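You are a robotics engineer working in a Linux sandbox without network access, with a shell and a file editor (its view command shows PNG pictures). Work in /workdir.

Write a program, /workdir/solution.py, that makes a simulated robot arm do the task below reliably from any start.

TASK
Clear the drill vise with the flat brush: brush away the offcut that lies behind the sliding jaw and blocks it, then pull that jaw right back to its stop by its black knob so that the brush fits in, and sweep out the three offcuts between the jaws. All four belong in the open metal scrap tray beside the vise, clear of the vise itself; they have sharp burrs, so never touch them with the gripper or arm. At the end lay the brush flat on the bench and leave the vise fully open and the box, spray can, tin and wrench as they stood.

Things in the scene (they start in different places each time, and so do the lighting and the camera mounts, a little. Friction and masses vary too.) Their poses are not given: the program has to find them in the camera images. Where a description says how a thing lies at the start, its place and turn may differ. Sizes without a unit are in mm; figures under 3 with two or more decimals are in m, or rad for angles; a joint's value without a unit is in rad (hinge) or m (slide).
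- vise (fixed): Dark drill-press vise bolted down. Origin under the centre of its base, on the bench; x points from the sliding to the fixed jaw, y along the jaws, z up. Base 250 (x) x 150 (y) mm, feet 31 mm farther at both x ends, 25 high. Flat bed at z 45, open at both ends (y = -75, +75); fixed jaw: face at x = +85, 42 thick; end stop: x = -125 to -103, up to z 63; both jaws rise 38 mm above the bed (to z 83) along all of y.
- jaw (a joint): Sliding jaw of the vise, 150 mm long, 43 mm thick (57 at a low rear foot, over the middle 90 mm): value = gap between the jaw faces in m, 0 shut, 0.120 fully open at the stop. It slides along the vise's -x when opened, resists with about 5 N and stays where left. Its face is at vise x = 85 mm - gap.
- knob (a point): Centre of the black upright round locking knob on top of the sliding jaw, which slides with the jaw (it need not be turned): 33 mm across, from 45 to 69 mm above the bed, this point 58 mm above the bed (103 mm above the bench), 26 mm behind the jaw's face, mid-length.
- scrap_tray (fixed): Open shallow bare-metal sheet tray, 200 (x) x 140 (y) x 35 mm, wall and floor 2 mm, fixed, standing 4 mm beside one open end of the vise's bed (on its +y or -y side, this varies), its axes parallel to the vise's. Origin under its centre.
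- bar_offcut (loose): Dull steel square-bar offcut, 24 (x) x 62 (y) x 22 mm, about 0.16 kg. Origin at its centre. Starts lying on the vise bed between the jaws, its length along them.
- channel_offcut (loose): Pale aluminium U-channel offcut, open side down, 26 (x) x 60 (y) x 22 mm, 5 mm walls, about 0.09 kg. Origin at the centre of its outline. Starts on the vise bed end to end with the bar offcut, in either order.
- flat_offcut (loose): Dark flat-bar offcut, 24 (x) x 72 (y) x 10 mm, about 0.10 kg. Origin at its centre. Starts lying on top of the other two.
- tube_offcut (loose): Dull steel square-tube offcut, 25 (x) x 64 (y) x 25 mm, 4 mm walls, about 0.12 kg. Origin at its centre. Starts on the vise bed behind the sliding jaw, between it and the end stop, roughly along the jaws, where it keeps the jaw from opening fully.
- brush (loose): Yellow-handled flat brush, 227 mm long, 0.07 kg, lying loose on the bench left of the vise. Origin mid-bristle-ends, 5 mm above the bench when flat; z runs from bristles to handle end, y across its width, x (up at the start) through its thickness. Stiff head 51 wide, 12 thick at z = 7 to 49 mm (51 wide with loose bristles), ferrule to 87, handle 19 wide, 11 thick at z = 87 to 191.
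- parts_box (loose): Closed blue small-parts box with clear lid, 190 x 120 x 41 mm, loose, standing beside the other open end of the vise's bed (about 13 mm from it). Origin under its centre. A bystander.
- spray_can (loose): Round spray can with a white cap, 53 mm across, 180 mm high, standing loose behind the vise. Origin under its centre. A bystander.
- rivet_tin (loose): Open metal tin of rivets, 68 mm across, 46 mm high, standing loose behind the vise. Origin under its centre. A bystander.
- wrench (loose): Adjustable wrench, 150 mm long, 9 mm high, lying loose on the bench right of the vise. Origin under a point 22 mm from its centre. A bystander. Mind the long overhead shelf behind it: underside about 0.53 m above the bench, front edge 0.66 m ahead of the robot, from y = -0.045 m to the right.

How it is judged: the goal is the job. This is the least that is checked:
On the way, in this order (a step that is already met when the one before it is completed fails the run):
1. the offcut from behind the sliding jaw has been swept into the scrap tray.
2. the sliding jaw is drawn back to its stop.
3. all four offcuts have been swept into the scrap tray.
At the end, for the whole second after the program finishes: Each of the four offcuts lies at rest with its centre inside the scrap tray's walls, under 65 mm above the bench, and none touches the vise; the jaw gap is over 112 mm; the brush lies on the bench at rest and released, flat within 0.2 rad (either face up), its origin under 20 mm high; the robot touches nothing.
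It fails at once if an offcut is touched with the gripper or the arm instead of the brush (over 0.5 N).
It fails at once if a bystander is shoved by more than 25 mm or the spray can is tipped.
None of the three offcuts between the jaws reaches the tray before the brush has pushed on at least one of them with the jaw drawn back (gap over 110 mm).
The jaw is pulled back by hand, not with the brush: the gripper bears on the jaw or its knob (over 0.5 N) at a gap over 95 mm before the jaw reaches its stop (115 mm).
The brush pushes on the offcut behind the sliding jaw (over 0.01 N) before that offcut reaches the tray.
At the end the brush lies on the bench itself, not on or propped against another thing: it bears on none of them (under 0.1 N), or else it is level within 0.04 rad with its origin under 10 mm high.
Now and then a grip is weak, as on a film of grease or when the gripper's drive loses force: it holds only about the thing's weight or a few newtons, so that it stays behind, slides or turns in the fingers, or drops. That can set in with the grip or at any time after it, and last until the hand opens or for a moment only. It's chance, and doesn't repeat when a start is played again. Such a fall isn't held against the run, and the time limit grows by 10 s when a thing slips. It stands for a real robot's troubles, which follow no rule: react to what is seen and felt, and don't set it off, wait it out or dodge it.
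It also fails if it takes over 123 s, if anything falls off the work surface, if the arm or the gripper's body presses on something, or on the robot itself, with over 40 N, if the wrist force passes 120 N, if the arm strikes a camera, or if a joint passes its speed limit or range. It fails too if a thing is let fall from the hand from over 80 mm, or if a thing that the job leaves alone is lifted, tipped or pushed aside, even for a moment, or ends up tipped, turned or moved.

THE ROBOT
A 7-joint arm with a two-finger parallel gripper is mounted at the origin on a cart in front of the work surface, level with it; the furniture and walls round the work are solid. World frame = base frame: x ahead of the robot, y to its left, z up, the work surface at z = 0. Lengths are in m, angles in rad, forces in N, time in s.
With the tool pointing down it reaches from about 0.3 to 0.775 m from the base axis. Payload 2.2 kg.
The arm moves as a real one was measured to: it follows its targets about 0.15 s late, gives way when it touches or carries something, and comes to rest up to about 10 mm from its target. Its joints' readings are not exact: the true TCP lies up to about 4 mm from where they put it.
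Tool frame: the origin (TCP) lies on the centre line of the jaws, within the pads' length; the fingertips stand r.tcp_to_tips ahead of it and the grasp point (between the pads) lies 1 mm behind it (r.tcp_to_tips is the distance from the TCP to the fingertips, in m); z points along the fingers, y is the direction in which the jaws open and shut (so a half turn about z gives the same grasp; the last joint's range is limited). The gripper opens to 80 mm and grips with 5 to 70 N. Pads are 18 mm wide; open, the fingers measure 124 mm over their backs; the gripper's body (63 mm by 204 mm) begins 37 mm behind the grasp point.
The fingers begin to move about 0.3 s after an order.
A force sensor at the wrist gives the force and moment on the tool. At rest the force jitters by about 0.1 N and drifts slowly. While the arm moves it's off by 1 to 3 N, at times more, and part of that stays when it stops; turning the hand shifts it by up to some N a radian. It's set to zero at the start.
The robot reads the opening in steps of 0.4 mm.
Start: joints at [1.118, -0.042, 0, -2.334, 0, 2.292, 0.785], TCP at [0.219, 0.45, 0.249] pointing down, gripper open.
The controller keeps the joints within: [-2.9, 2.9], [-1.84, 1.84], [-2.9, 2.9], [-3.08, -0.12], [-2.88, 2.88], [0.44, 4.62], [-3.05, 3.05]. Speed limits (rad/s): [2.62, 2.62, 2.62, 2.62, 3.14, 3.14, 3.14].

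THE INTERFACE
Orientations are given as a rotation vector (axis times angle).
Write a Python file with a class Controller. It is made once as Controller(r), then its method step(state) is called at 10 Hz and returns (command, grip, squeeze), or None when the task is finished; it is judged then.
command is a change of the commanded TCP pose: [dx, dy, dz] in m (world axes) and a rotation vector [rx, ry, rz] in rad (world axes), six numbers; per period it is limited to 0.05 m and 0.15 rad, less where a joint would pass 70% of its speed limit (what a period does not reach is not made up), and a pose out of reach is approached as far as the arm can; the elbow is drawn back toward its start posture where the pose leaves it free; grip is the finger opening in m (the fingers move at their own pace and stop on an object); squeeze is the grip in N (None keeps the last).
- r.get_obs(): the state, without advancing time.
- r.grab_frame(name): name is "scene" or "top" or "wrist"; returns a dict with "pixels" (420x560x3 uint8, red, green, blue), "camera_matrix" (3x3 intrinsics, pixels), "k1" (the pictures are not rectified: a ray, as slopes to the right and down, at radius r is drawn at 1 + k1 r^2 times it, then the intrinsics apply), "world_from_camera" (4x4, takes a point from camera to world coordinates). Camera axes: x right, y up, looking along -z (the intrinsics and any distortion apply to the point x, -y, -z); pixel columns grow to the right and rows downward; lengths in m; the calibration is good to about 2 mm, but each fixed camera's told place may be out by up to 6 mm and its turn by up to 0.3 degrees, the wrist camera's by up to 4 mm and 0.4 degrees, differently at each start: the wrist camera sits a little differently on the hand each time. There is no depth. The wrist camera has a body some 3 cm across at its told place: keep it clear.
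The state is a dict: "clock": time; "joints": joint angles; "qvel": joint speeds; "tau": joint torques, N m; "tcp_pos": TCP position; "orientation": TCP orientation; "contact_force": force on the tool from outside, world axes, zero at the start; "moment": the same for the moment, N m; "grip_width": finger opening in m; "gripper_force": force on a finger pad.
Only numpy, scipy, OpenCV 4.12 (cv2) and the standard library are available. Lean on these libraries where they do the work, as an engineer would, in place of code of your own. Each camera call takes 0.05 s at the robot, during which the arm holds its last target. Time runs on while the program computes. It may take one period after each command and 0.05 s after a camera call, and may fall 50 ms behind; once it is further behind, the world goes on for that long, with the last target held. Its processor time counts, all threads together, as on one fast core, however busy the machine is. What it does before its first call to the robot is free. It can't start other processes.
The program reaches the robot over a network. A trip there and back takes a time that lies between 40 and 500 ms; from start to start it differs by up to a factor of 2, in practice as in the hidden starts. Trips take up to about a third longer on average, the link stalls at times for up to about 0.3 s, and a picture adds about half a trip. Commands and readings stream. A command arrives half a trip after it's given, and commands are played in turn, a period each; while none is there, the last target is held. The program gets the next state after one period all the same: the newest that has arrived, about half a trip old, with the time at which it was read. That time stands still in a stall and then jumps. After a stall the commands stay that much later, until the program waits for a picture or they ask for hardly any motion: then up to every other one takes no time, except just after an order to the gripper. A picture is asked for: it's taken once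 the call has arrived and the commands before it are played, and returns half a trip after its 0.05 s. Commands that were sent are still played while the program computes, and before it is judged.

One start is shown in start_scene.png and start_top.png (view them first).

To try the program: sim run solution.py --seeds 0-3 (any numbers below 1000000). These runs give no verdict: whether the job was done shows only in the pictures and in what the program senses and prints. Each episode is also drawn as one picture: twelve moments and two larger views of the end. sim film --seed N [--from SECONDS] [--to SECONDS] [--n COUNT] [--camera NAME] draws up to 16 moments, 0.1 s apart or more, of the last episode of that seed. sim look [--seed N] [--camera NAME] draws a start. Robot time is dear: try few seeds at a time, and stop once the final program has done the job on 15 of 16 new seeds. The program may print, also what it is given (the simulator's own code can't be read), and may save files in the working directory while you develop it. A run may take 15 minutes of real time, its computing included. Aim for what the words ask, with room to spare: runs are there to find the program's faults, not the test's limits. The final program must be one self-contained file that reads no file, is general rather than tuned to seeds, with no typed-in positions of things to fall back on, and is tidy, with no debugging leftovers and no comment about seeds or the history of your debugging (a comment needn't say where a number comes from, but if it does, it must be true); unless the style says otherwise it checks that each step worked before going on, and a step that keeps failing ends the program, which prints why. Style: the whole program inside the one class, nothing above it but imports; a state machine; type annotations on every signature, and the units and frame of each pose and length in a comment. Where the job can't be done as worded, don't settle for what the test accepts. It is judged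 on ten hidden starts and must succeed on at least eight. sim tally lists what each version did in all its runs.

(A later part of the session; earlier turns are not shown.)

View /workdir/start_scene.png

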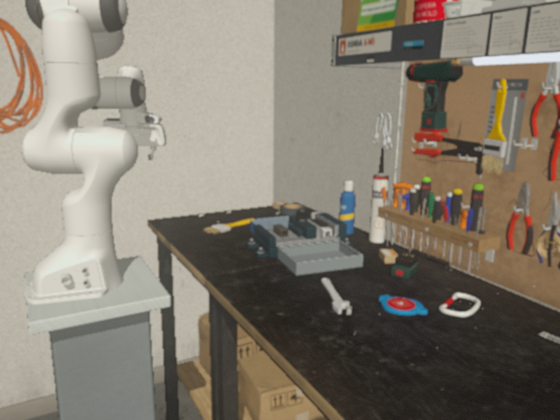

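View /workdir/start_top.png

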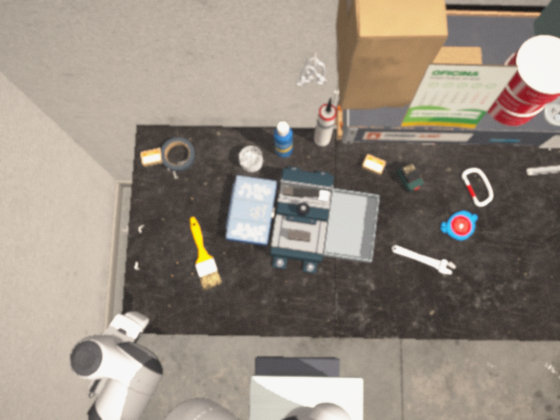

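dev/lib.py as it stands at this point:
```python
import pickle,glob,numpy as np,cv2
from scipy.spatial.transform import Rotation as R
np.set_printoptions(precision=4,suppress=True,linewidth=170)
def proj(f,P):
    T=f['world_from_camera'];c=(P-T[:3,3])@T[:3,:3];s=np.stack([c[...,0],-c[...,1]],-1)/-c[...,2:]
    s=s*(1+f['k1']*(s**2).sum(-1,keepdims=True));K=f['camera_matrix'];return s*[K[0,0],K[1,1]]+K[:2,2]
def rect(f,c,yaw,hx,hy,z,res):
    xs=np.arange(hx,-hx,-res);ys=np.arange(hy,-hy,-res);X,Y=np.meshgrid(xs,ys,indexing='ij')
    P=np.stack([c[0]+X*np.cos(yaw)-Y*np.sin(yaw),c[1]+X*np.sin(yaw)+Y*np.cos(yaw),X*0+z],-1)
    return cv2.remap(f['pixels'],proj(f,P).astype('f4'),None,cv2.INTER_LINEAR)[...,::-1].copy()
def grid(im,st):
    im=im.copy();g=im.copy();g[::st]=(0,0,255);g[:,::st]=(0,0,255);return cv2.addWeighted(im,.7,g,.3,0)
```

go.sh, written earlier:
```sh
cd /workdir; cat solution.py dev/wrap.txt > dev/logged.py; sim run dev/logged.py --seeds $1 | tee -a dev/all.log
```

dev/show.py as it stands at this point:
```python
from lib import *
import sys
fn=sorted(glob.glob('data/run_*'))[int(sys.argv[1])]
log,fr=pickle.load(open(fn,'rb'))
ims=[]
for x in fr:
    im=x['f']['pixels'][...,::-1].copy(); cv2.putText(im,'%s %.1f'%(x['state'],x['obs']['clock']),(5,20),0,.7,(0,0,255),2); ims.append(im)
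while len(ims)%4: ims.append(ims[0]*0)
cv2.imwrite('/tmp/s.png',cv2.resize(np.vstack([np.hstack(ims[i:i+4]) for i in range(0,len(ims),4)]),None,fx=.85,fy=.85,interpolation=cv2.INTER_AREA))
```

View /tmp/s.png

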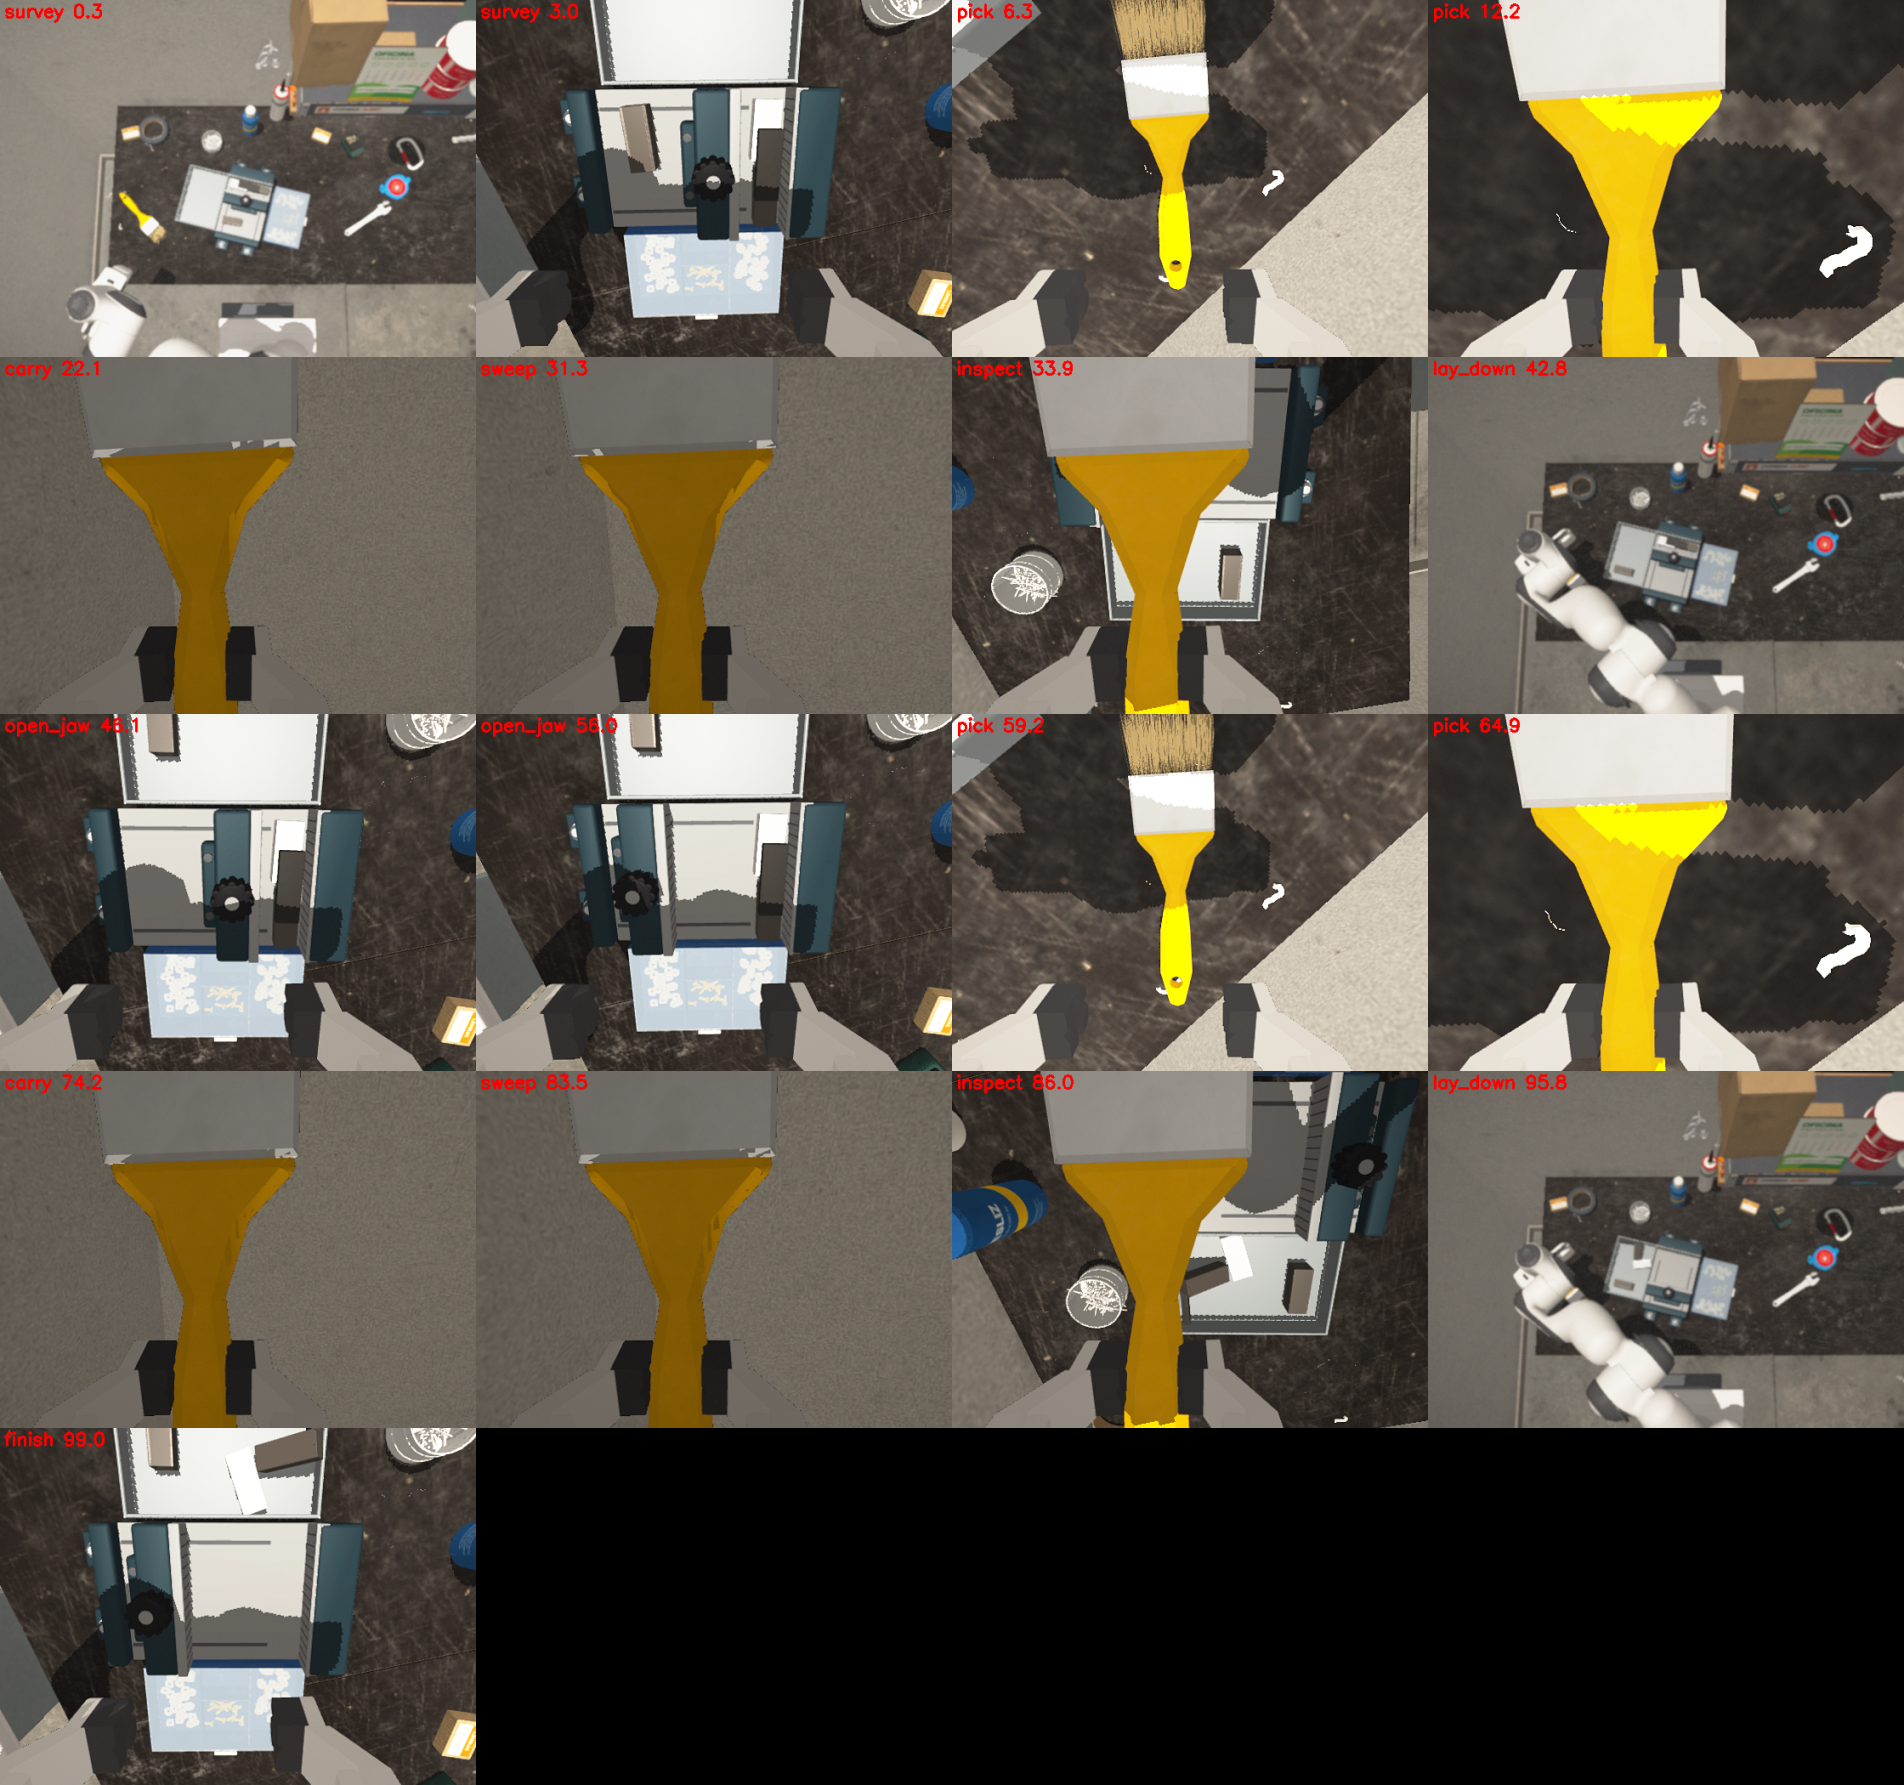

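```bash
cd /workdir; cat > solution.py <<'E'
from __future__ import annotations

from collections import deque
from typing import Any, Callable, Generator

import cv2
import numpy as np
from scipy.optimize import least_squares
from scipy.spatial.transform import Rotation


class Controller:
    DT = 0.1
    LAG = 0.45
    BED_Z, JAW_Z, STOP_Z, KNOB_Z = 0.045, 0.083, 0.063, 0.103
    HALF_BED = 0.075
    FACE_X, STOP_X, FULL_GAP = 0.085, -0.103, 0.120
    OUTLINE = np.array([[0.087, 0.0268], [0.091, 0.0265], [0.105, 0.0155], [0.130, 0.0075],
                        [0.150, 0.0100], [0.168, 0.0120], [0.198, 0.0125], [0.226, 0.0062],
                        [0.231, 0.0020]])
    HOLD_AT = 0.150
    BRUSH_Z = 0.006
    TRAVEL_Z = 0.30

    def __init__(self, r: Any) -> None:
        self.r = r
        self.obs = r.get_obs()
        self.cmd_pos = np.array(self.obs["tcp_pos"], float)
        self.cmd_rot = Rotation.from_rotvec(self.obs["orientation"])
        self.goal = np.r_[self.cmd_pos, self.cmd_rot.as_euler("ZYX")[0], 0.0]
        self.bias = np.zeros(6)
        self.adapt = False
        self.history: deque = deque(maxlen=10)
        self.opening, self.squeeze = 0.08, 70.0
        self.camera_shift = np.zeros(3)
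        self.holding = False
        self.swept = False
        self.job = "tube"
        self.state = "survey"
        self.routine = self._survey()

    def step(self, state: dict) -> tuple | None:
        self.obs = state
        while True:
            try:
                next(self.routine)
                return self._servo(), self.opening, self.squeeze
            except StopIteration as end:
                self.state = end.value
                if self.state == "end":
                    return None
                self.routine = getattr(self, "_" + self.state)()

    # ------------------------------------------------------------------ states
    def _survey(self) -> Generator:
        top = self._grab("top")
        self.vise, self.gap = self._find_vise(top), 0.043
        self.side = self._tray_side(top)
        self.brush = self._find_brush(top)
        yield from self._travel(self._view_pose())
        yield from self._wait(0.3)
        print("vise", self._fit_vise(self._grab("wrist")), self.vise, self.gap, self.side)
        return "pick"

    def _pick(self) -> Generator:
        self.opening = 0.05
        yaw = self._wrist_yaw(self.brush)
        yield from self._travel(np.r_[self.brush[:2], 0.12, yaw, 0.0])
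        yield from self._wait(0.2)
        self.brush, ok = self._fit_brush(self._grab("wrist"), self.brush)
        print("brush", self.brush, ok)
        self.rest = np.r_[self.brush[:2], self.r.tcp_to_tips, self._wrist_yaw(self.brush), 0.0]
        floor = yield from self._touch(self.rest)
        print("floor", floor, self.obs["tcp_pos"] - self.rest[:3])
        self.rest[2] = floor
        self.opening = 0.0
        yield from self._wait(0.8)
        print("held", self._note_grasp(self._grab("wrist")), self.obs["grip_width"], self.obs["gripper_force"])
        yield from self._move(self.rest + [0, 0, 0.06, 0, 0])
        yield from self._wait(0.1)
        print("lift", self._check_grasp(), self.slide, self.pivot, self.obs["gripper_force"])
        return "carry"

    def _carry(self) -> Generator:
        self.lane = (self.STOP_X + self.FACE_X - self.gap - 0.057) / 2 if self.job == "tube" else 0.050
        self.lean = self._choose_lean()
        self.tip = self.HOLD_AT
        spot = (self.FACE_X - self.gap - 0.028, -self.side * 0.05)
        yield from self._travel(self._tip_pose(*spot, self.JAW_Z + 0.06))
        print("arrive", self.lean, self._check_grasp(), self.slide, self.pivot, self.obs["gripper_force"])
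        self.tip = self.HOLD_AT + self.slide - 0.004
        z = yield from self._touch(self._tip_pose(*spot, self.JAW_Z))
        self.tip = z - self.JAW_Z
        yield from self._move(self._tip_pose(*spot, self.JAW_Z + 0.018))
        print("tip", self.tip, self._check_grasp(), self.slide, self.pivot, self.obs["gripper_force"])
        return "sweep"

    def _sweep(self) -> Generator:
        s, lane = self.side, self.lane
        entry = min(lane, 0.045)
        yield from self._move(self._tip_pose(entry, -s * 0.098, 0.103))
        yield from self._move(self._tip_pose(entry, -s * 0.098, 0.066))
        yield from self._follow([self._tip_pose(entry, -s * 0.098, 0.053)], 0.03)
        yield from self._settle(0.003, 1.0)
        yield from self._follow([self._tip_pose(entry, -s * 0.07, 0.052), self._tip_pose(lane, -s * 0.04, 0.048),
                                 self._tip_pose(lane, s * 0.09, 0.047), self._tip_pose(lane, s * 0.13, 0.047)], 0.075)
        yield from self._move(self._tip_pose(lane, s * 0.125, 0.13))
        return "lay_down"

    def _lay_down(self) -> Generator:
        yield from self._travel(self.rest + [0, 0, 0.15, 0, 0])
        print("back", self._check_grasp(), self.slide, self.pivot, self.obs["gripper_force"])
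        yield from self._touch(self.rest)
        self.opening = 0.05
        yield from self._wait(0.6)
        yield from self._move(self.rest + [0, 0, 0.12, 0, 0])
        yield from self._wait(0.1)
        self.brush, ok = self._fit_brush(self._grab("wrist"), self.brush)
        print("laid", self.brush, ok)
        return "inspect"

    def _inspect(self) -> Generator:
        self.opening = 0.08
        yield from self._travel(self._view_pose())
        yield from self._wait(0.3)
        print("vise", self._fit_vise(self._grab("wrist")), self.vise, self.gap, self.side)
        return "open_jaw" if self.job == "tube" else "end"

    def _open_jaw(self) -> Generator:
        self.opening = 0.06
        x, z = self.FACE_X - self.gap - 0.026, self.KNOB_Z + 0.002
        yield from self._travel(self._at(x, 0, z + 0.03, np.pi / 2))
        yield from self._follow([self._at(x, 0, z, np.pi / 2)], 0.04)
        yield from self._settle(0.003, 1.0)
        self.opening = 0.0
        yield from self._wait(0.8)
        print("knob", self.obs["grip_width"], self.obs["tcp_pos"] - self.goal[:3])
        yield from self._follow([self._at(self.FACE_X - self.FULL_GAP - 0.026 - 0.016, 0, z, np.pi / 2)], 0.07)
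        yield from self._wait(0.5)
        print("pull", self.obs["contact_force"], self.obs["tcp_pos"] - self.goal[:3])
        self.goal[:2] = (self.goal[:2] + 2 * self.obs["tcp_pos"][:2]) / 3
        self.opening = 0.06
        yield from self._wait(0.6)
        yield from self._move(self.goal + [0, 0, 0.04, 0, 0])
        yield from self._move(self._at(0, -0.01, 0.25, np.pi / 2))
        yield from self._wait(0.3)
        self.gap = self.FULL_GAP
        print("vise", self._fit_vise(self._grab("wrist")), self.vise, self.gap)
        self.job = "three"
        return "pick"

    # ------------------------------------------------------------------ poses
    @staticmethod
    def _rotation(pose: np.ndarray) -> Rotation:
        return Rotation.from_euler("ZYX", [pose[3], pose[4], np.pi])

    @staticmethod
    def _place(flat: np.ndarray, points: np.ndarray) -> np.ndarray:
        c, s = np.cos(flat[2]), np.sin(flat[2])
        return points @ np.array([[c, s, 0], [-s, c, 0], [0, 0, 1]]) + [flat[0], flat[1], 0]

    def _at(self, x: float, y: float, z: float, yaw: float = 0.0, tilt: float = 0.0) -> np.ndarray:
        return np.r_[self._place(self.vise, np.array([x, y, z])), self.vise[2] + yaw, tilt]

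    def _tip_pose(self, x: float, y: float, z: float) -> np.ndarray:
        return self._at(x, y, z + self.tip, self.lean * np.pi / 2, np.pi / 2 - self.pivot)

    def _view_pose(self) -> np.ndarray:
        return self._at(0.015, self.side * 0.077 - 0.016, 0.28, np.pi)

    def _wrist_yaw(self, brush: np.ndarray) -> float:
        middle = np.arctan2(brush[1], brush[0]) + np.pi / 4
        return middle + float(np.clip((brush[2] - middle + np.pi) % (2 * np.pi) - np.pi, -2.93, 2.93))

    def _choose_lean(self) -> int:
        shoulder = self._place(np.array([0, 0, -self.vise[2]]), np.r_[-self.vise[:2], 0.333])
        stretch = {}
        for lean in (1, -1):
            y = lean * (0.21 + (0.13 if lean == self.side else 0.10))
            dx, dy, dz = np.array([max(self.lane, 0.02), y, 0.2]) - shoulder
            stretch[lean] = np.hypot(np.hypot(dx, dz) - 0.088, dy)
        return 1 if stretch[1] < max(0.68, stretch[-1]) else -1

    # ------------------------------------------------------------------ motion
    def _servo(self) -> np.ndarray:
        pos, rot = self.obs["tcp_pos"], Rotation.from_rotvec(self.obs["orientation"])
        now = self.obs["clock"]
        if self.adapt and np.abs(self.obs["qvel"]).max() < 0.4:
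            _, _, sent_pos, sent_rot = min(self.history, key=lambda h: np.linalg.norm(h[1] - pos) + 0.01 * abs(now - h[0] - self.LAG))
            sag = np.r_[sent_pos - pos, (sent_rot * rot.inv()).as_rotvec()]
            limit = np.repeat([0.012, 0.05], 3)
            self.bias = np.clip(self.bias + 0.25 * (sag - self.bias), -limit, limit)
        new_pos = self.goal[:3] + self.bias[:3]
        new_rot = Rotation.from_rotvec(self.bias[3:]) * self._rotation(self.goal)
        move, turn = new_pos - self.cmd_pos, (new_rot * self.cmd_rot.inv()).as_rotvec()
        move *= min(1.0, 0.05 / (np.linalg.norm(move) + 1e-9))
        turn *= min(1.0, 0.15 / (np.linalg.norm(turn) + 1e-9))
        self.cmd_pos, self.cmd_rot = self.cmd_pos + move, Rotation.from_rotvec(turn) * self.cmd_rot
        self.history.append((now, self.goal[:3].copy(), self.cmd_pos, self.cmd_rot))
        self.adapt = False
        return np.r_[move, turn]

    def _wait(self, seconds: float) -> Generator:
        for _ in range(round(seconds / self.DT)):
            yield

    def _glide(self, pose: np.ndarray, speed: float, ramp: int) -> Generator:
        start, change = self.goal.copy(), pose - self.goal
        seconds = max(np.linalg.norm(change[:3]) / speed, np.linalg.norm(change[3:]) / 1.4)
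        n = int(np.ceil(seconds / self.DT)) + ramp - 1
        rates = np.minimum(np.minimum(np.arange(1, n + 1), np.arange(n, 0, -1)), ramp)
        for u in np.cumsum(rates) / rates.sum():
            self.goal = start + u * change
            yield u

    def _move(self, pose: np.ndarray) -> Generator:
        yield from self._glide(pose, 0.25, 3)

    def _travel(self, pose: np.ndarray) -> Generator:
        rise = abs(pose[2] - self.goal[2])
        for u in self._glide(pose, 0.38, 4):
            self.goal[2] += rise * u * (1 - u)
            self.bias *= 0.8
            yield

    def _follow(self, poses: list, speed: float, adapt: bool = True) -> Generator:
        path = np.array([self.goal, *poses])
        along = np.r_[0, np.cumsum(np.linalg.norm(np.diff(path[:, :3], axis=0), axis=1))]
        for d in np.linspace(0, along[-1], int(along[-1] / speed / self.DT) + 2)[1:]:
            self.goal = np.array([np.interp(d, along, column) for column in path.T])
            self.adapt = adapt
            yield

    def _settle(self, tolerance: float, seconds: float) -> Generator:
        for _ in range(round(seconds / self.DT)):
            twist = (self._rotation(self.goal) * Rotation.from_rotvec(self.obs["orientation"]).inv()).magnitude()
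            if np.linalg.norm(self.obs["tcp_pos"] - self.goal[:3]) < tolerance and twist < 8 * tolerance:
                return
            self.adapt = True
            yield

    def _touch(self, pose: np.ndarray) -> Generator:
        yield from self._move(pose + [0, 0, 0.022, 0, 0])
        free = deque([self.obs["contact_force"][2]], maxlen=4)
        for _ in range(24):
            z, force = float(self.obs["tcp_pos"][2]), self.obs["contact_force"][2]
            if z > pose[2] + 0.008:
                free.append(force)
            elif force - np.median(free) > 3.5:
                self.goal[2] = z + 0.001
                return z
            self.goal[2] = max(pose[2] - 0.018, self.goal[2] - 0.0025)
            self.adapt = z > pose[2] + 0.003
            yield
        print("no touch")
        return float(self.obs["tcp_pos"][2])

    # ------------------------------------------------------------------ vision
    def _grab(self, name: str) -> dict:
        frame = dict(self.r.grab_frame(name))
        self.obs = self.r.get_obs()
        if name == "wrist":
            pose = np.array(frame["world_from_camera"], float)
            pose[:3, 3] += Rotation.from_rotvec(self.obs["orientation"]).apply(self.camera_shift)
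            frame["world_from_camera"] = pose
        return frame

    @staticmethod
    def _project(frame: dict, points: np.ndarray) -> np.ndarray:
        pose, matrix = frame["world_from_camera"], frame["camera_matrix"]
        seen = (points - pose[:3, 3]) @ pose[:3, :3]
        slope = seen[..., :2] * [1, -1] / np.maximum(-seen[..., 2:], 1e-3)
        slope = slope * (1 + frame["k1"] * np.minimum((slope ** 2).sum(-1, keepdims=True), 4))
        return slope * np.diag(matrix)[:2] + matrix[:2, 2]

    def _plan_view(self, frame: dict, flat: np.ndarray, xs: np.ndarray, ys: np.ndarray, z: float) -> np.ndarray:
        grid = np.stack(np.broadcast_arrays(xs[:, None], ys[None], z), -1)
        return cv2.remap(frame["pixels"], self._project(frame, self._place(flat, grid)).astype(np.float32), None, cv2.INTER_LINEAR)

    @staticmethod
    def _teal(pixels: np.ndarray) -> np.ndarray:
        r, g, b = cv2.split(pixels.astype(np.float32) + 6)
        return (np.clip((np.log(g / r) - 0.015) / 0.1, 0, 1) * np.clip((0.32 - np.log(b / g)) / 0.1, 0, 1)
                * np.clip((190 - g) / 30, 0, 1))

    @staticmethod
    def _yellow(pixels: np.ndarray) -> np.ndarray:
        r, g, b = cv2.split(pixels.astype(np.float32))
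        return np.clip(((np.minimum(r, g) - b) / np.maximum(r, 90) - 0.3) / 0.25, 0, 1)

    def _fit_edges(self, frame: dict, image: np.ndarray, model: Callable, guess: np.ndarray, reaches: tuple) -> tuple:
        for reach in reaches:
            on, out = self._project(frame, model(guess))
            normal = (out - on) / (np.linalg.norm(out - on, axis=1, keepdims=True) + 1e-9)
            offsets = np.arange(-reach - 1, reach + 1.1, 0.5)
            lines = (on[:, None] + offsets[:, None] * normal[:, None]).astype(np.float32)
            profile = cv2.remap(image, lines, None, cv2.INTER_LINEAR, borderMode=cv2.BORDER_REPLICATE)
            drop = cv2.blur(profile[:, :-4] - profile[:, 4:], (3, 1))
            best = np.argmax(drop * (1 - 0.4 * np.abs(offsets[2:-2]) / reach), axis=1)
            visible = ((on > 2) & (on < np.array(image.shape[::-1]) - 3)).all(1)
            found = visible & (drop[np.arange(len(best)), best] > 0.25)
            if found.sum() < 12:
                return guess, 0.0
            edge = on + offsets[2:-2][best, None] * normal

            def misfit(p: np.ndarray) -> np.ndarray:
                return ((self._project(frame, model(p)[0]) - edge) * normal).sum(1)[found]

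            fit = least_squares(misfit, guess, loss="soft_l1", f_scale=max(0.5, reach / 8), x_scale="jac", max_nfev=15)
            guess = fit.x
        return guess, float((np.abs(fit.fun) < reach / 2).sum() / visible.sum())

    @staticmethod
    def _edge_points(segments: list, count: int) -> np.ndarray:
        a, b = np.array(segments, float).transpose(1, 0, 2)
        on = a[:, None] + np.linspace(0.1, 0.9, count)[:, None] * (b - a)[:, None]
        right = np.cross(b - a, [0, 0, 1])
        out = on + 0.001 * (right / np.linalg.norm(right, axis=1, keepdims=True))[:, None]
        return np.stack([on, out]).reshape(2, -1, 3)

    def _find_vise(self, top: dict) -> np.ndarray:
        cell = 0.003
        xs, ys = np.arange(0.2, 0.9, cell), np.arange(-0.3, 0.5, cell)
        teal = self._teal(self._plan_view(top, np.zeros(3), xs, ys, 0.07))
        u, v = np.meshgrid(*[np.arange(-55, 56) * cell] * 2, indexing="ij")
        best, pose = 0.0, None
        for yaw in np.arange(-0.7, 0.7, 0.035):
            x, y = u * np.cos(yaw) + v * np.sin(yaw), v * np.cos(yaw) - u * np.sin(yaw)
            bars = (np.abs(x - 0.110) < 0.018) | (np.abs(x + 0.114) < 0.011) | (np.abs(x - 0.017) < 0.019)
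            shape = (bars & (np.abs(y) < self.HALF_BED)).astype(np.float32)
            _, score, _, (col, row) = cv2.minMaxLoc(cv2.matchTemplate(teal, shape, cv2.TM_CCOEFF) / shape.sum())
            if score > best:
                best, pose = score, np.array([xs[row + 55], ys[col + 55], yaw])
        return pose if best > 0.2 else None

    def _tray_side(self, top: dict) -> int:
        xs, ys = np.arange(-0.08, 0.08, 0.004), np.arange(0.1, 0.19, 0.004)
        left, right = (self._plan_view(top, self.vise, xs, s * ys, 0.04).mean((0, 1)) for s in (1, -1))
        return 1 if left[2] / left[0] < right[2] / right[0] else -1

    def _fit_vise(self, frame: dict) -> float:
        h = self.HALF_BED

        def box(x0: float, x1: float, z: float) -> list:
            corners = [(x0, -h, z), (x1, -h, z), (x1, h, z), (x0, h, z)]
            return list(zip(corners, corners[1:] + corners[:1]))

        fixed = self._edge_points(box(0.092, 0.127, self.JAW_Z) + [((-0.103, -h, self.BED_Z), (-0.103, h, self.BED_Z))]
                                  + [box(-0.125, -0.103, self.STOP_Z - 0.001)[i] for i in (0, 2)], 12)
        sliding = self._edge_points([box(0.042, 0.076, self.JAW_Z)[i] for i in (0, 1, 2)], 12)

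        def model(p: np.ndarray) -> np.ndarray:
            return self._place(p, np.concatenate([fixed, sliding - [p[3], 0, 0]], axis=1))

        p, score = self._fit_edges(frame, self._teal(frame["pixels"]), model, np.r_[self.vise, self.gap], (22, 10, 4))
        self.vise, self.gap = p[:3], p[3]
        return score

    def _handle_edges(self) -> np.ndarray:
        half = [(self.HOLD_AT - s, w, 0.0) for s, w in self.OUTLINE]
        ring = half + [(x, -y, z) for x, y, z in half[::-1]]
        sides = self._edge_points(list(zip(ring, ring[1:])), 5)
        ferrule = self._edge_points([(ring[-1], ring[0])], 12) + [0, 0, 0.005]
        return np.concatenate([sides, ferrule], axis=1)

    def _find_brush(self, top: dict) -> np.ndarray:
        cell = 0.002
        xs, ys = np.arange(0.2, 0.8, cell), np.arange(-0.3, 0.65, cell)
        count, labels = cv2.connectedComponents((self._yellow(self._plan_view(top, np.zeros(3), xs, ys, 0.01)) > 0.4).astype(np.uint8))
        best, pose = 0.04, None
        for label in range(1, count):
            rows, cols = np.nonzero(labels == label)
            if len(rows) < 200:
                continue
            points = np.c_[xs[rows], ys[cols]]
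            centre = points.mean(0)
            axes = np.linalg.svd(points - centre, full_matrices=False)[2]
            along, across = axes @ (points - centre).T
            misfit = abs(np.ptp(along) - 0.144)
            if misfit < best:
                head = np.sign(np.mean(along * across ** 2))
                point = centre + axes[0] * ((along.min() + along.max()) / 2 + head * (0.159 - self.HOLD_AT))
                best, pose = misfit, np.r_[point, np.arctan2(head * axes[0, 1], head * axes[0, 0])]
        return pose

    def _fit_brush(self, frame: dict, guess: np.ndarray) -> tuple:
        edges = self._handle_edges() + [0, 0, self.BRUSH_Z]
        return self._fit_edges(frame, self._yellow(frame["pixels"]), lambda p: self._place(p, edges), guess, (30, 12, 4))

    def _held_edges(self, slide: float, pivot: float, seat: np.ndarray) -> np.ndarray:
        """seat: y, z, twist"""
        edges = self.head_edges + [slide, 0, 0]
        return edges @ Rotation.from_euler("YZ", [-pivot, seat[2]]).as_matrix().T + [0, seat[0], seat[1]]

    def _note_grasp(self, frame: dict) -> tuple:
        edges = self._handle_edges()
        self.head_edges = edges[:, edges[0, :, 0] > 0.012] * [1, -1, -1]
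        tool = np.eye(4)
        tool[:3, :3], tool[:3, 3] = Rotation.from_rotvec(self.obs["orientation"]).as_matrix(), self.obs["tcp_pos"]
        self.tool_from_camera = np.linalg.inv(tool) @ frame["world_from_camera"]
        p, score = self._fit_edges(dict(frame, world_from_camera=self.tool_from_camera), self._yellow(frame["pixels"]),
                                   lambda p: self._held_edges(p[0], 0.0, p[1:]), np.array([0, 0, 0.002, 0]), (40, 15, 6))
        self.slide, self.pivot, self.seat = p[0], 0.0, p[1:]
        return p, score

    def _check_grasp(self) -> float:
        frame = dict(self._grab("wrist"), world_from_camera=self.tool_from_camera)
        image = self._yellow(frame["pixels"])

        def model(p: np.ndarray) -> np.ndarray:
            return self._held_edges(p[0], p[1], np.r_[self.seat[:2], p[2]])

        for slide, pivot in [(self.slide, self.pivot), (0.0, 0.4), (0.0, 0.8), (0.025, 0.4), (-0.02, 0.0), (0.0, -0.3)]:
            p, score = self._fit_edges(frame, image, model, np.array([slide, pivot, self.seat[2]]), (40, 15, 6))
            if score > 0.7:
                self.slide, self.pivot = p[:2]
                break
        return score
E
cat > dev/t3.py <<'E'
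from lib import *
import sys,time; sys.path.insert(0,'..')
from solution import Controller
c=Controller.__new__(Controller); c.camera_shift=np.zeros(3)
log,fr=pickle.load(open(sorted(glob.glob('data/run_*'))[0],'rb'))
for i,js in ((3,(4,5,6)),(11,(12,13,14))):
    c.obs=fr[i]['obs'];print(c._note_grasp(fr[i]['f']))
    for j in js:
        c._grab=lambda n:fr[j]['f'];t=time.time();print(c._check_grasp(),c.slide,c.pivot,time.time()-t)
E
cd dev; python3 t3.py
```

```text
(array([ 0.0015,  0.0041, -0.    , -0.0191]), 0.782608695652174)
0.782608695652174 0.001595836890984146 0.010834026639649389 0.017078161239624023
0.7608695652173914 0.0016065075601236802 0.005461630901461065 0.017702341079711914
0.7608695652173914 0.0014910076867209988 0.009839005068082725 0.02026820182800293
(array([ 0.003 ,  0.0038, -0.0005,  0.0006]), 0.782608695652174)
0.7608695652173914 0.002886827572370311 0.1016113417308392 0.018399715423583984
0.7391304347826086 0.0029606655707319985 0.0843880234170939 0.01753091812133789
0.782608695652174 0.002814741628002251 0.0843953880240831 0.01727437973022461
```

```bash
cd /workdir; sed -i 's/if score > 0.7:/if score > 0.6:/' solution.py; bash dev/go.sh 1-4
```

```text
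seed 1: ran (65.5 s, 0.16 s of it while the program computed)
  peaks (forces smoothed over 0.04 s; joint_speed as a share of its limit): {'wrist_N': 22.52, 'joint_speed': 0.7}
  printed:
    /workdir/dev/data/run_1799219083136212564.pk
    [0.0] survey
    vise 0.907563025210084 [0.5709 0.1195 0.2265] 0.043154448655078 -1
    [2.6] pick
    brush [ 0.4658  0.4737 -2.4174] 0.8556701030927835
    floor 0.010529974835576968 [-0.0011 -0.0005  0.0025]
    held (array([ 0.0035, -0.    ,  0.0025, -0.002 ]), 0.8260869565217391) 0.018144 69.99817371368408
    lift 0.8043478260869565 0.00347363927651485 0.004575744174536175 69.9967110157013
    [9.0] carry
    arrive 1 0.8043478260869565 0.0035180851672731604 0.014192381608590798 69.99728322029114
    tip 0.14917817798824645 0.782608695652174 0.003523351771347398 0.010611754807924598 69.99696850776672
    [14.1] sweep
    [20.1] lay_down
    back 0.8260869565217391 0.0034232041526103436 0.007027903560495803 69.99809503555298
    laid [ 0.467   0.4563 -2.4637] 0.8762886597938144
    [26.4] inspect
    vise 0.8651685393258427 [0.5707 0.1194 0.2257] 0.0434220699940462 -1
    [28.7] open_jaw
    knob 0.039312 [ 0.0001 -0.0089  0.0016]
    pull [15.8121  4.0687  4.2226] [ 0.0158 -0.005   0.0007]
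    vise 0.9166666666666666 [0.5656 0.1182 0.2288] 0.12046512804172659
    [37.2] pick
    brush [ 0.4673  0.4563 -2.4705] 0.845360824742268
    floor 0.010428951156074976 [ 0.0014 -0.0145  0.0024]
    held (array([-0.0056,  0.0001, -0.0002,  0.0183]), 0.8043478260869565) 0.018522 69.71436517736265
    lift 0.7608695652173914 -0.005396506640003042 -0.012056122248453732 69.65525580570102
    [44.0] carry
    arrive 1 0.7391304347826086 -0.005483288591719428 -0.0009339285456694682 69.65569871943444
    tip 0.13926448840640515 0.717391304347826 -0.0055678455201692645 0.0024367184626086827 69.65598662383854
    [49.0] sweep
    [55.0] lay_down
    back 0.7608695652173914 -0.005386679689623342 -0.04366117321777934 70.00011920928955
    laid [ 0.4772  0.447  -2.4972] 0.8762886597938144
    [61.3] inspect
    vise 0.900990099009901 [0.5706 0.1192 0.2272] 0.12069369784566795 -1
    [63.6] end
seed 2: ran (77.77 s, 0.26 s of it while the program computed)
  peaks (forces smoothed over 0.04 s; joint_speed as a share of its limit): {'wrist_N': 48.4, 'joint_speed': 0.66}
  printed:
    /workdir/dev/data/run_1799219083107409484.pk
    [0.0] survey
    vise 0.9646017699115044 [ 0.5509  0.1422 -0.2055] 0.04603812198421226 -1
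    [2.5] pick
    brush [ 0.498   0.4396 -2.8125] 0.9175257731958762
    floor 0.01054645076242565 [-0.0007 -0.0007  0.0025]
    held (array([ 0.0038,  0.003 ,  0.004 , -0.0224]), 0.782608695652174) 0.0189 5.9255243092775345
    lift 0.7608695652173914 0.003981724997447449 0.06775569708072272 69.99882459640503
    [9.3] carry
    arrive -1 0.782608695652174 0.004088725481658104 0.07508568515601576 69.99912142753601
    tip 0.1504785737883375 0.717391304347826 0.004096163412327966 0.07276578350508597 69.99951481819153
    [16.6] sweep
    [23.5] lay_down
    back 0.782608695652174 0.003932628166444546 0.07909663297362955 69.9986743927002
    laid [ 0.4886  0.4435 -2.8335] 0.865979381443299
    [31.8] inspect
    vise 0.925 [ 0.5509  0.1421 -0.2052] 0.045948851383310285 -1
    [34.2] open_jaw
    knob 0.054432 [ 0.0012 -0.0066  0.0171]
    pull [  3.4234 -17.0759  38.647 ] [ 0.0195 -0.0085  0.0181]
    vise 0.7166666666666667 [ 0.5478  0.1376 -0.2032] 0.12172447117127448
    [42.6] pick
    brush [ 0.4896  0.4441 -2.8323] 0.8969072164948454
    floor 0.010253469808991795 [-0.007  -0.0007  0.0023]
    held (array([-0.0039,  0.0028,  0.0017, -0.0188]), 0.7391304347826086) 0.018522 69.68929049286089
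    lift 0.6956521739130435 -0.0038310767169363025 -0.0022976062387953153 69.50264523737133
    [49.6] carry
    arrive -1 0.8043478260869565 -0.003946775863026853 0.0076915929422766505 69.5035689510405
    no touch
    tip 0.12458000965387574 0.782608695652174 -0.003944276251563472 0.008754778435772707 69.41698358154099
    [58.0] sweep
    [64.8] lay_down
    back 0.8695652173913043 -0.00580328632141398 0.7143126904988762 69.99726176261902
    laid [ 0.4879  0.4498 -2.8453] 0.8969072164948454
    [73.3] inspect
    vise 0.6916666666666667 [ 0.5507  0.1418 -0.2041] 0.10897540327524667 -1
    [75.6] end
seed 3: ran (66.02 s, 0.2 s of it while the program computed)
  peaks (forces smoothed over 0.04 s; joint_speed as a share of its limit): {'wrist_N': 16.66, 'joint_speed': 0.7}
  printed:
    /workdir/dev/data/run_1799219083133607897.pk
    [0.0] survey
    vise 0.907563025210084 [0.5125 0.0573 0.0435] 0.04081459728189388 1
    [2.6] pick
    brush [ 0.5521  0.3515 -3.0341] 0.7319587628865979
    floor 0.01037836064815084 [-0.0017 -0.0004  0.0024]
    held (array([ 0.0027,  0.0028,  0.0012, -0.0255]), 0.782608695652174) 0.018144 69.37131028622389
    lift 0.8043478260869565 0.00266440631740609 0.0029296233680206228 69.37834493815899
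    [9.0] carry
    arrive 1 0.782608695652174 0.0027087882912165914 0.010404368107684796 69.37736369669437
    tip 0.14635066427751897 0.7608695652173914 0.002711238807203864 0.007609330594352681 69.37792114913464
    [14.4] sweep
    [20.9] lay_down
    back 0.7391304347826086 0.0026645995360299237 0.002453406929789836 69.96001839637756
    laid [ 0.5515  0.3531 -3.0431] 0.7835051546391752
    [27.1] inspect
    vise 0.8879310344827587 [0.5126 0.0571 0.0427] 0.04091445886907315 1
    [29.1] open_jaw
    knob 0.053676 [0.0004 0.0006 0.0012]
    pull [4.7428 0.5528 7.5631] [0.0167 0.0018 0.0004]
    vise 0.875 [0.511  0.0568 0.0439] 0.12066307321437021
    [37.3] pick
    brush [ 0.5525  0.3532 -3.0428] 0.8144329896907216
    floor 0.010445321452815744 [-0.0001 -0.0011  0.0024]
    held (array([ 0.0036,  0.0028,  0.0008, -0.0155]), 0.782608695652174) 0.018144 69.76778633426875
    lift 0.782608695652174 0.0035266793766869932 0.0008542703727073997 69.76762394886464
    [44.1] carry
    arrive 1 0.8260869565217391 0.003419142653920348 0.01274453766839743 69.76773777510971
    tip 0.1463707556446227 0.7391304347826086 0.0034474102536896415 0.008613701349176665 69.76447046734393
    [49.5] sweep
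    [55.6] lay_down
    back 0.8260869565217391 0.003326508602826898 0.07412332374772423 69.99889254570007
    laid [ 0.5514  0.3557 -3.059 ] 0.7835051546391752
    [61.8] inspect
    vise 0.8803418803418803 [0.5126 0.0572 0.0418] 0.12088293975546562 1
    [63.9] end
seed 4: ran (73.91 s, 0.13 s of it while the program computed)
  peaks (forces smoothed over 0.04 s; joint_speed as a share of its limit): {'wrist_N': 15.92, 'joint_speed': 0.66}
  printed:
    /workdir/dev/data/run_1799219083157544647.pk
    [0.0] survey
    vise 0.9166666666666666 [ 0.5251  0.0883 -0.2035] 0.04662210037574496 1
    [2.2] pick
    brush [ 0.4447  0.4487 -2.3749] 0.9381443298969072
    floor 0.010294168941174032 [-0.0015 -0.0012  0.0023]
    held (array([ 0.0024,  0.0027,  0.0068, -0.0207]), 0.8695652173913043) 0.018144 69.75724808871746
    lift 0.8043478260869565 0.0023750735112688308 -0.0007923516515054676 69.76087326183915
    [8.3] carry
    arrive -1 0.8043478260869565 0.0023313240323371825 0.013905358924987567 69.76163635030389
    tip 0.14484320752513652 0.782608695652174 0.0023327354079028324 0.009397513702717127 69.75734185427427
    [16.1] sweep
    [22.2] lay_down
    back 0.8478260869565217 0.002277910286259784 0.008240313584304708 69.94584482774371
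    laid [ 0.4429  0.4493 -2.3782] 0.9381443298969072
    [30.7] inspect
    vise 0.8679245283018868 [ 0.5251  0.0881 -0.203 ] 0.046712971588792826 1
    [32.7] open_jaw
    knob 0.04914 [-0.      0.0009  0.0004]
    pull [ 8.1483  0.162  11.5672] [ 0.0161 -0.0016 -0.0002]
    vise 0.8416666666666667 [ 0.5237  0.0877 -0.2048] 0.11912081028022006
    [40.6] pick
    brush [ 0.4429  0.4495 -2.3775] 0.9278350515463918
    floor 0.010213124650835492 [-0.0004 -0.0016  0.0022]
    held (array([ 0.0024,  0.0026,  0.0059, -0.014 ]), 0.8478260869565217) 0.018144 69.86052893917076
    lift 0.8043478260869565 0.00241855250018932 -0.0013520103902232524 69.86069662962109
    [47.5] carry
    arrive -1 0.8260869565217391 0.0023157012354786755 0.014440868713406548 69.86080273403786
    tip 0.14461202373979776 0.782608695652174 0.0022847370615911274 0.013245578370244272 69.86070340848528
    [55.3] sweep
    [61.5] lay_down
    back 0.782608695652174 0.002420292245008753 -0.031015594164119198 69.99905347824097
    laid [ 0.4265  0.448  -2.3931] 0.9381443298969072
    [70.0] inspect
    vise 0.8416666666666667 [ 0.5248  0.0881 -0.203 ] 0.12001637148035652 1
    [72.0] end
seed 1 drawn, picture: /workdir/pics/film_39_1.png
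seed 2 drawn, picture: /workdir/pics/film_39_2.png
seed 3 drawn, picture: /workdir/pics/film_39_3.png
seed 4 drawn, picture: /workdir/pics/film_39_4.png
4 run
```

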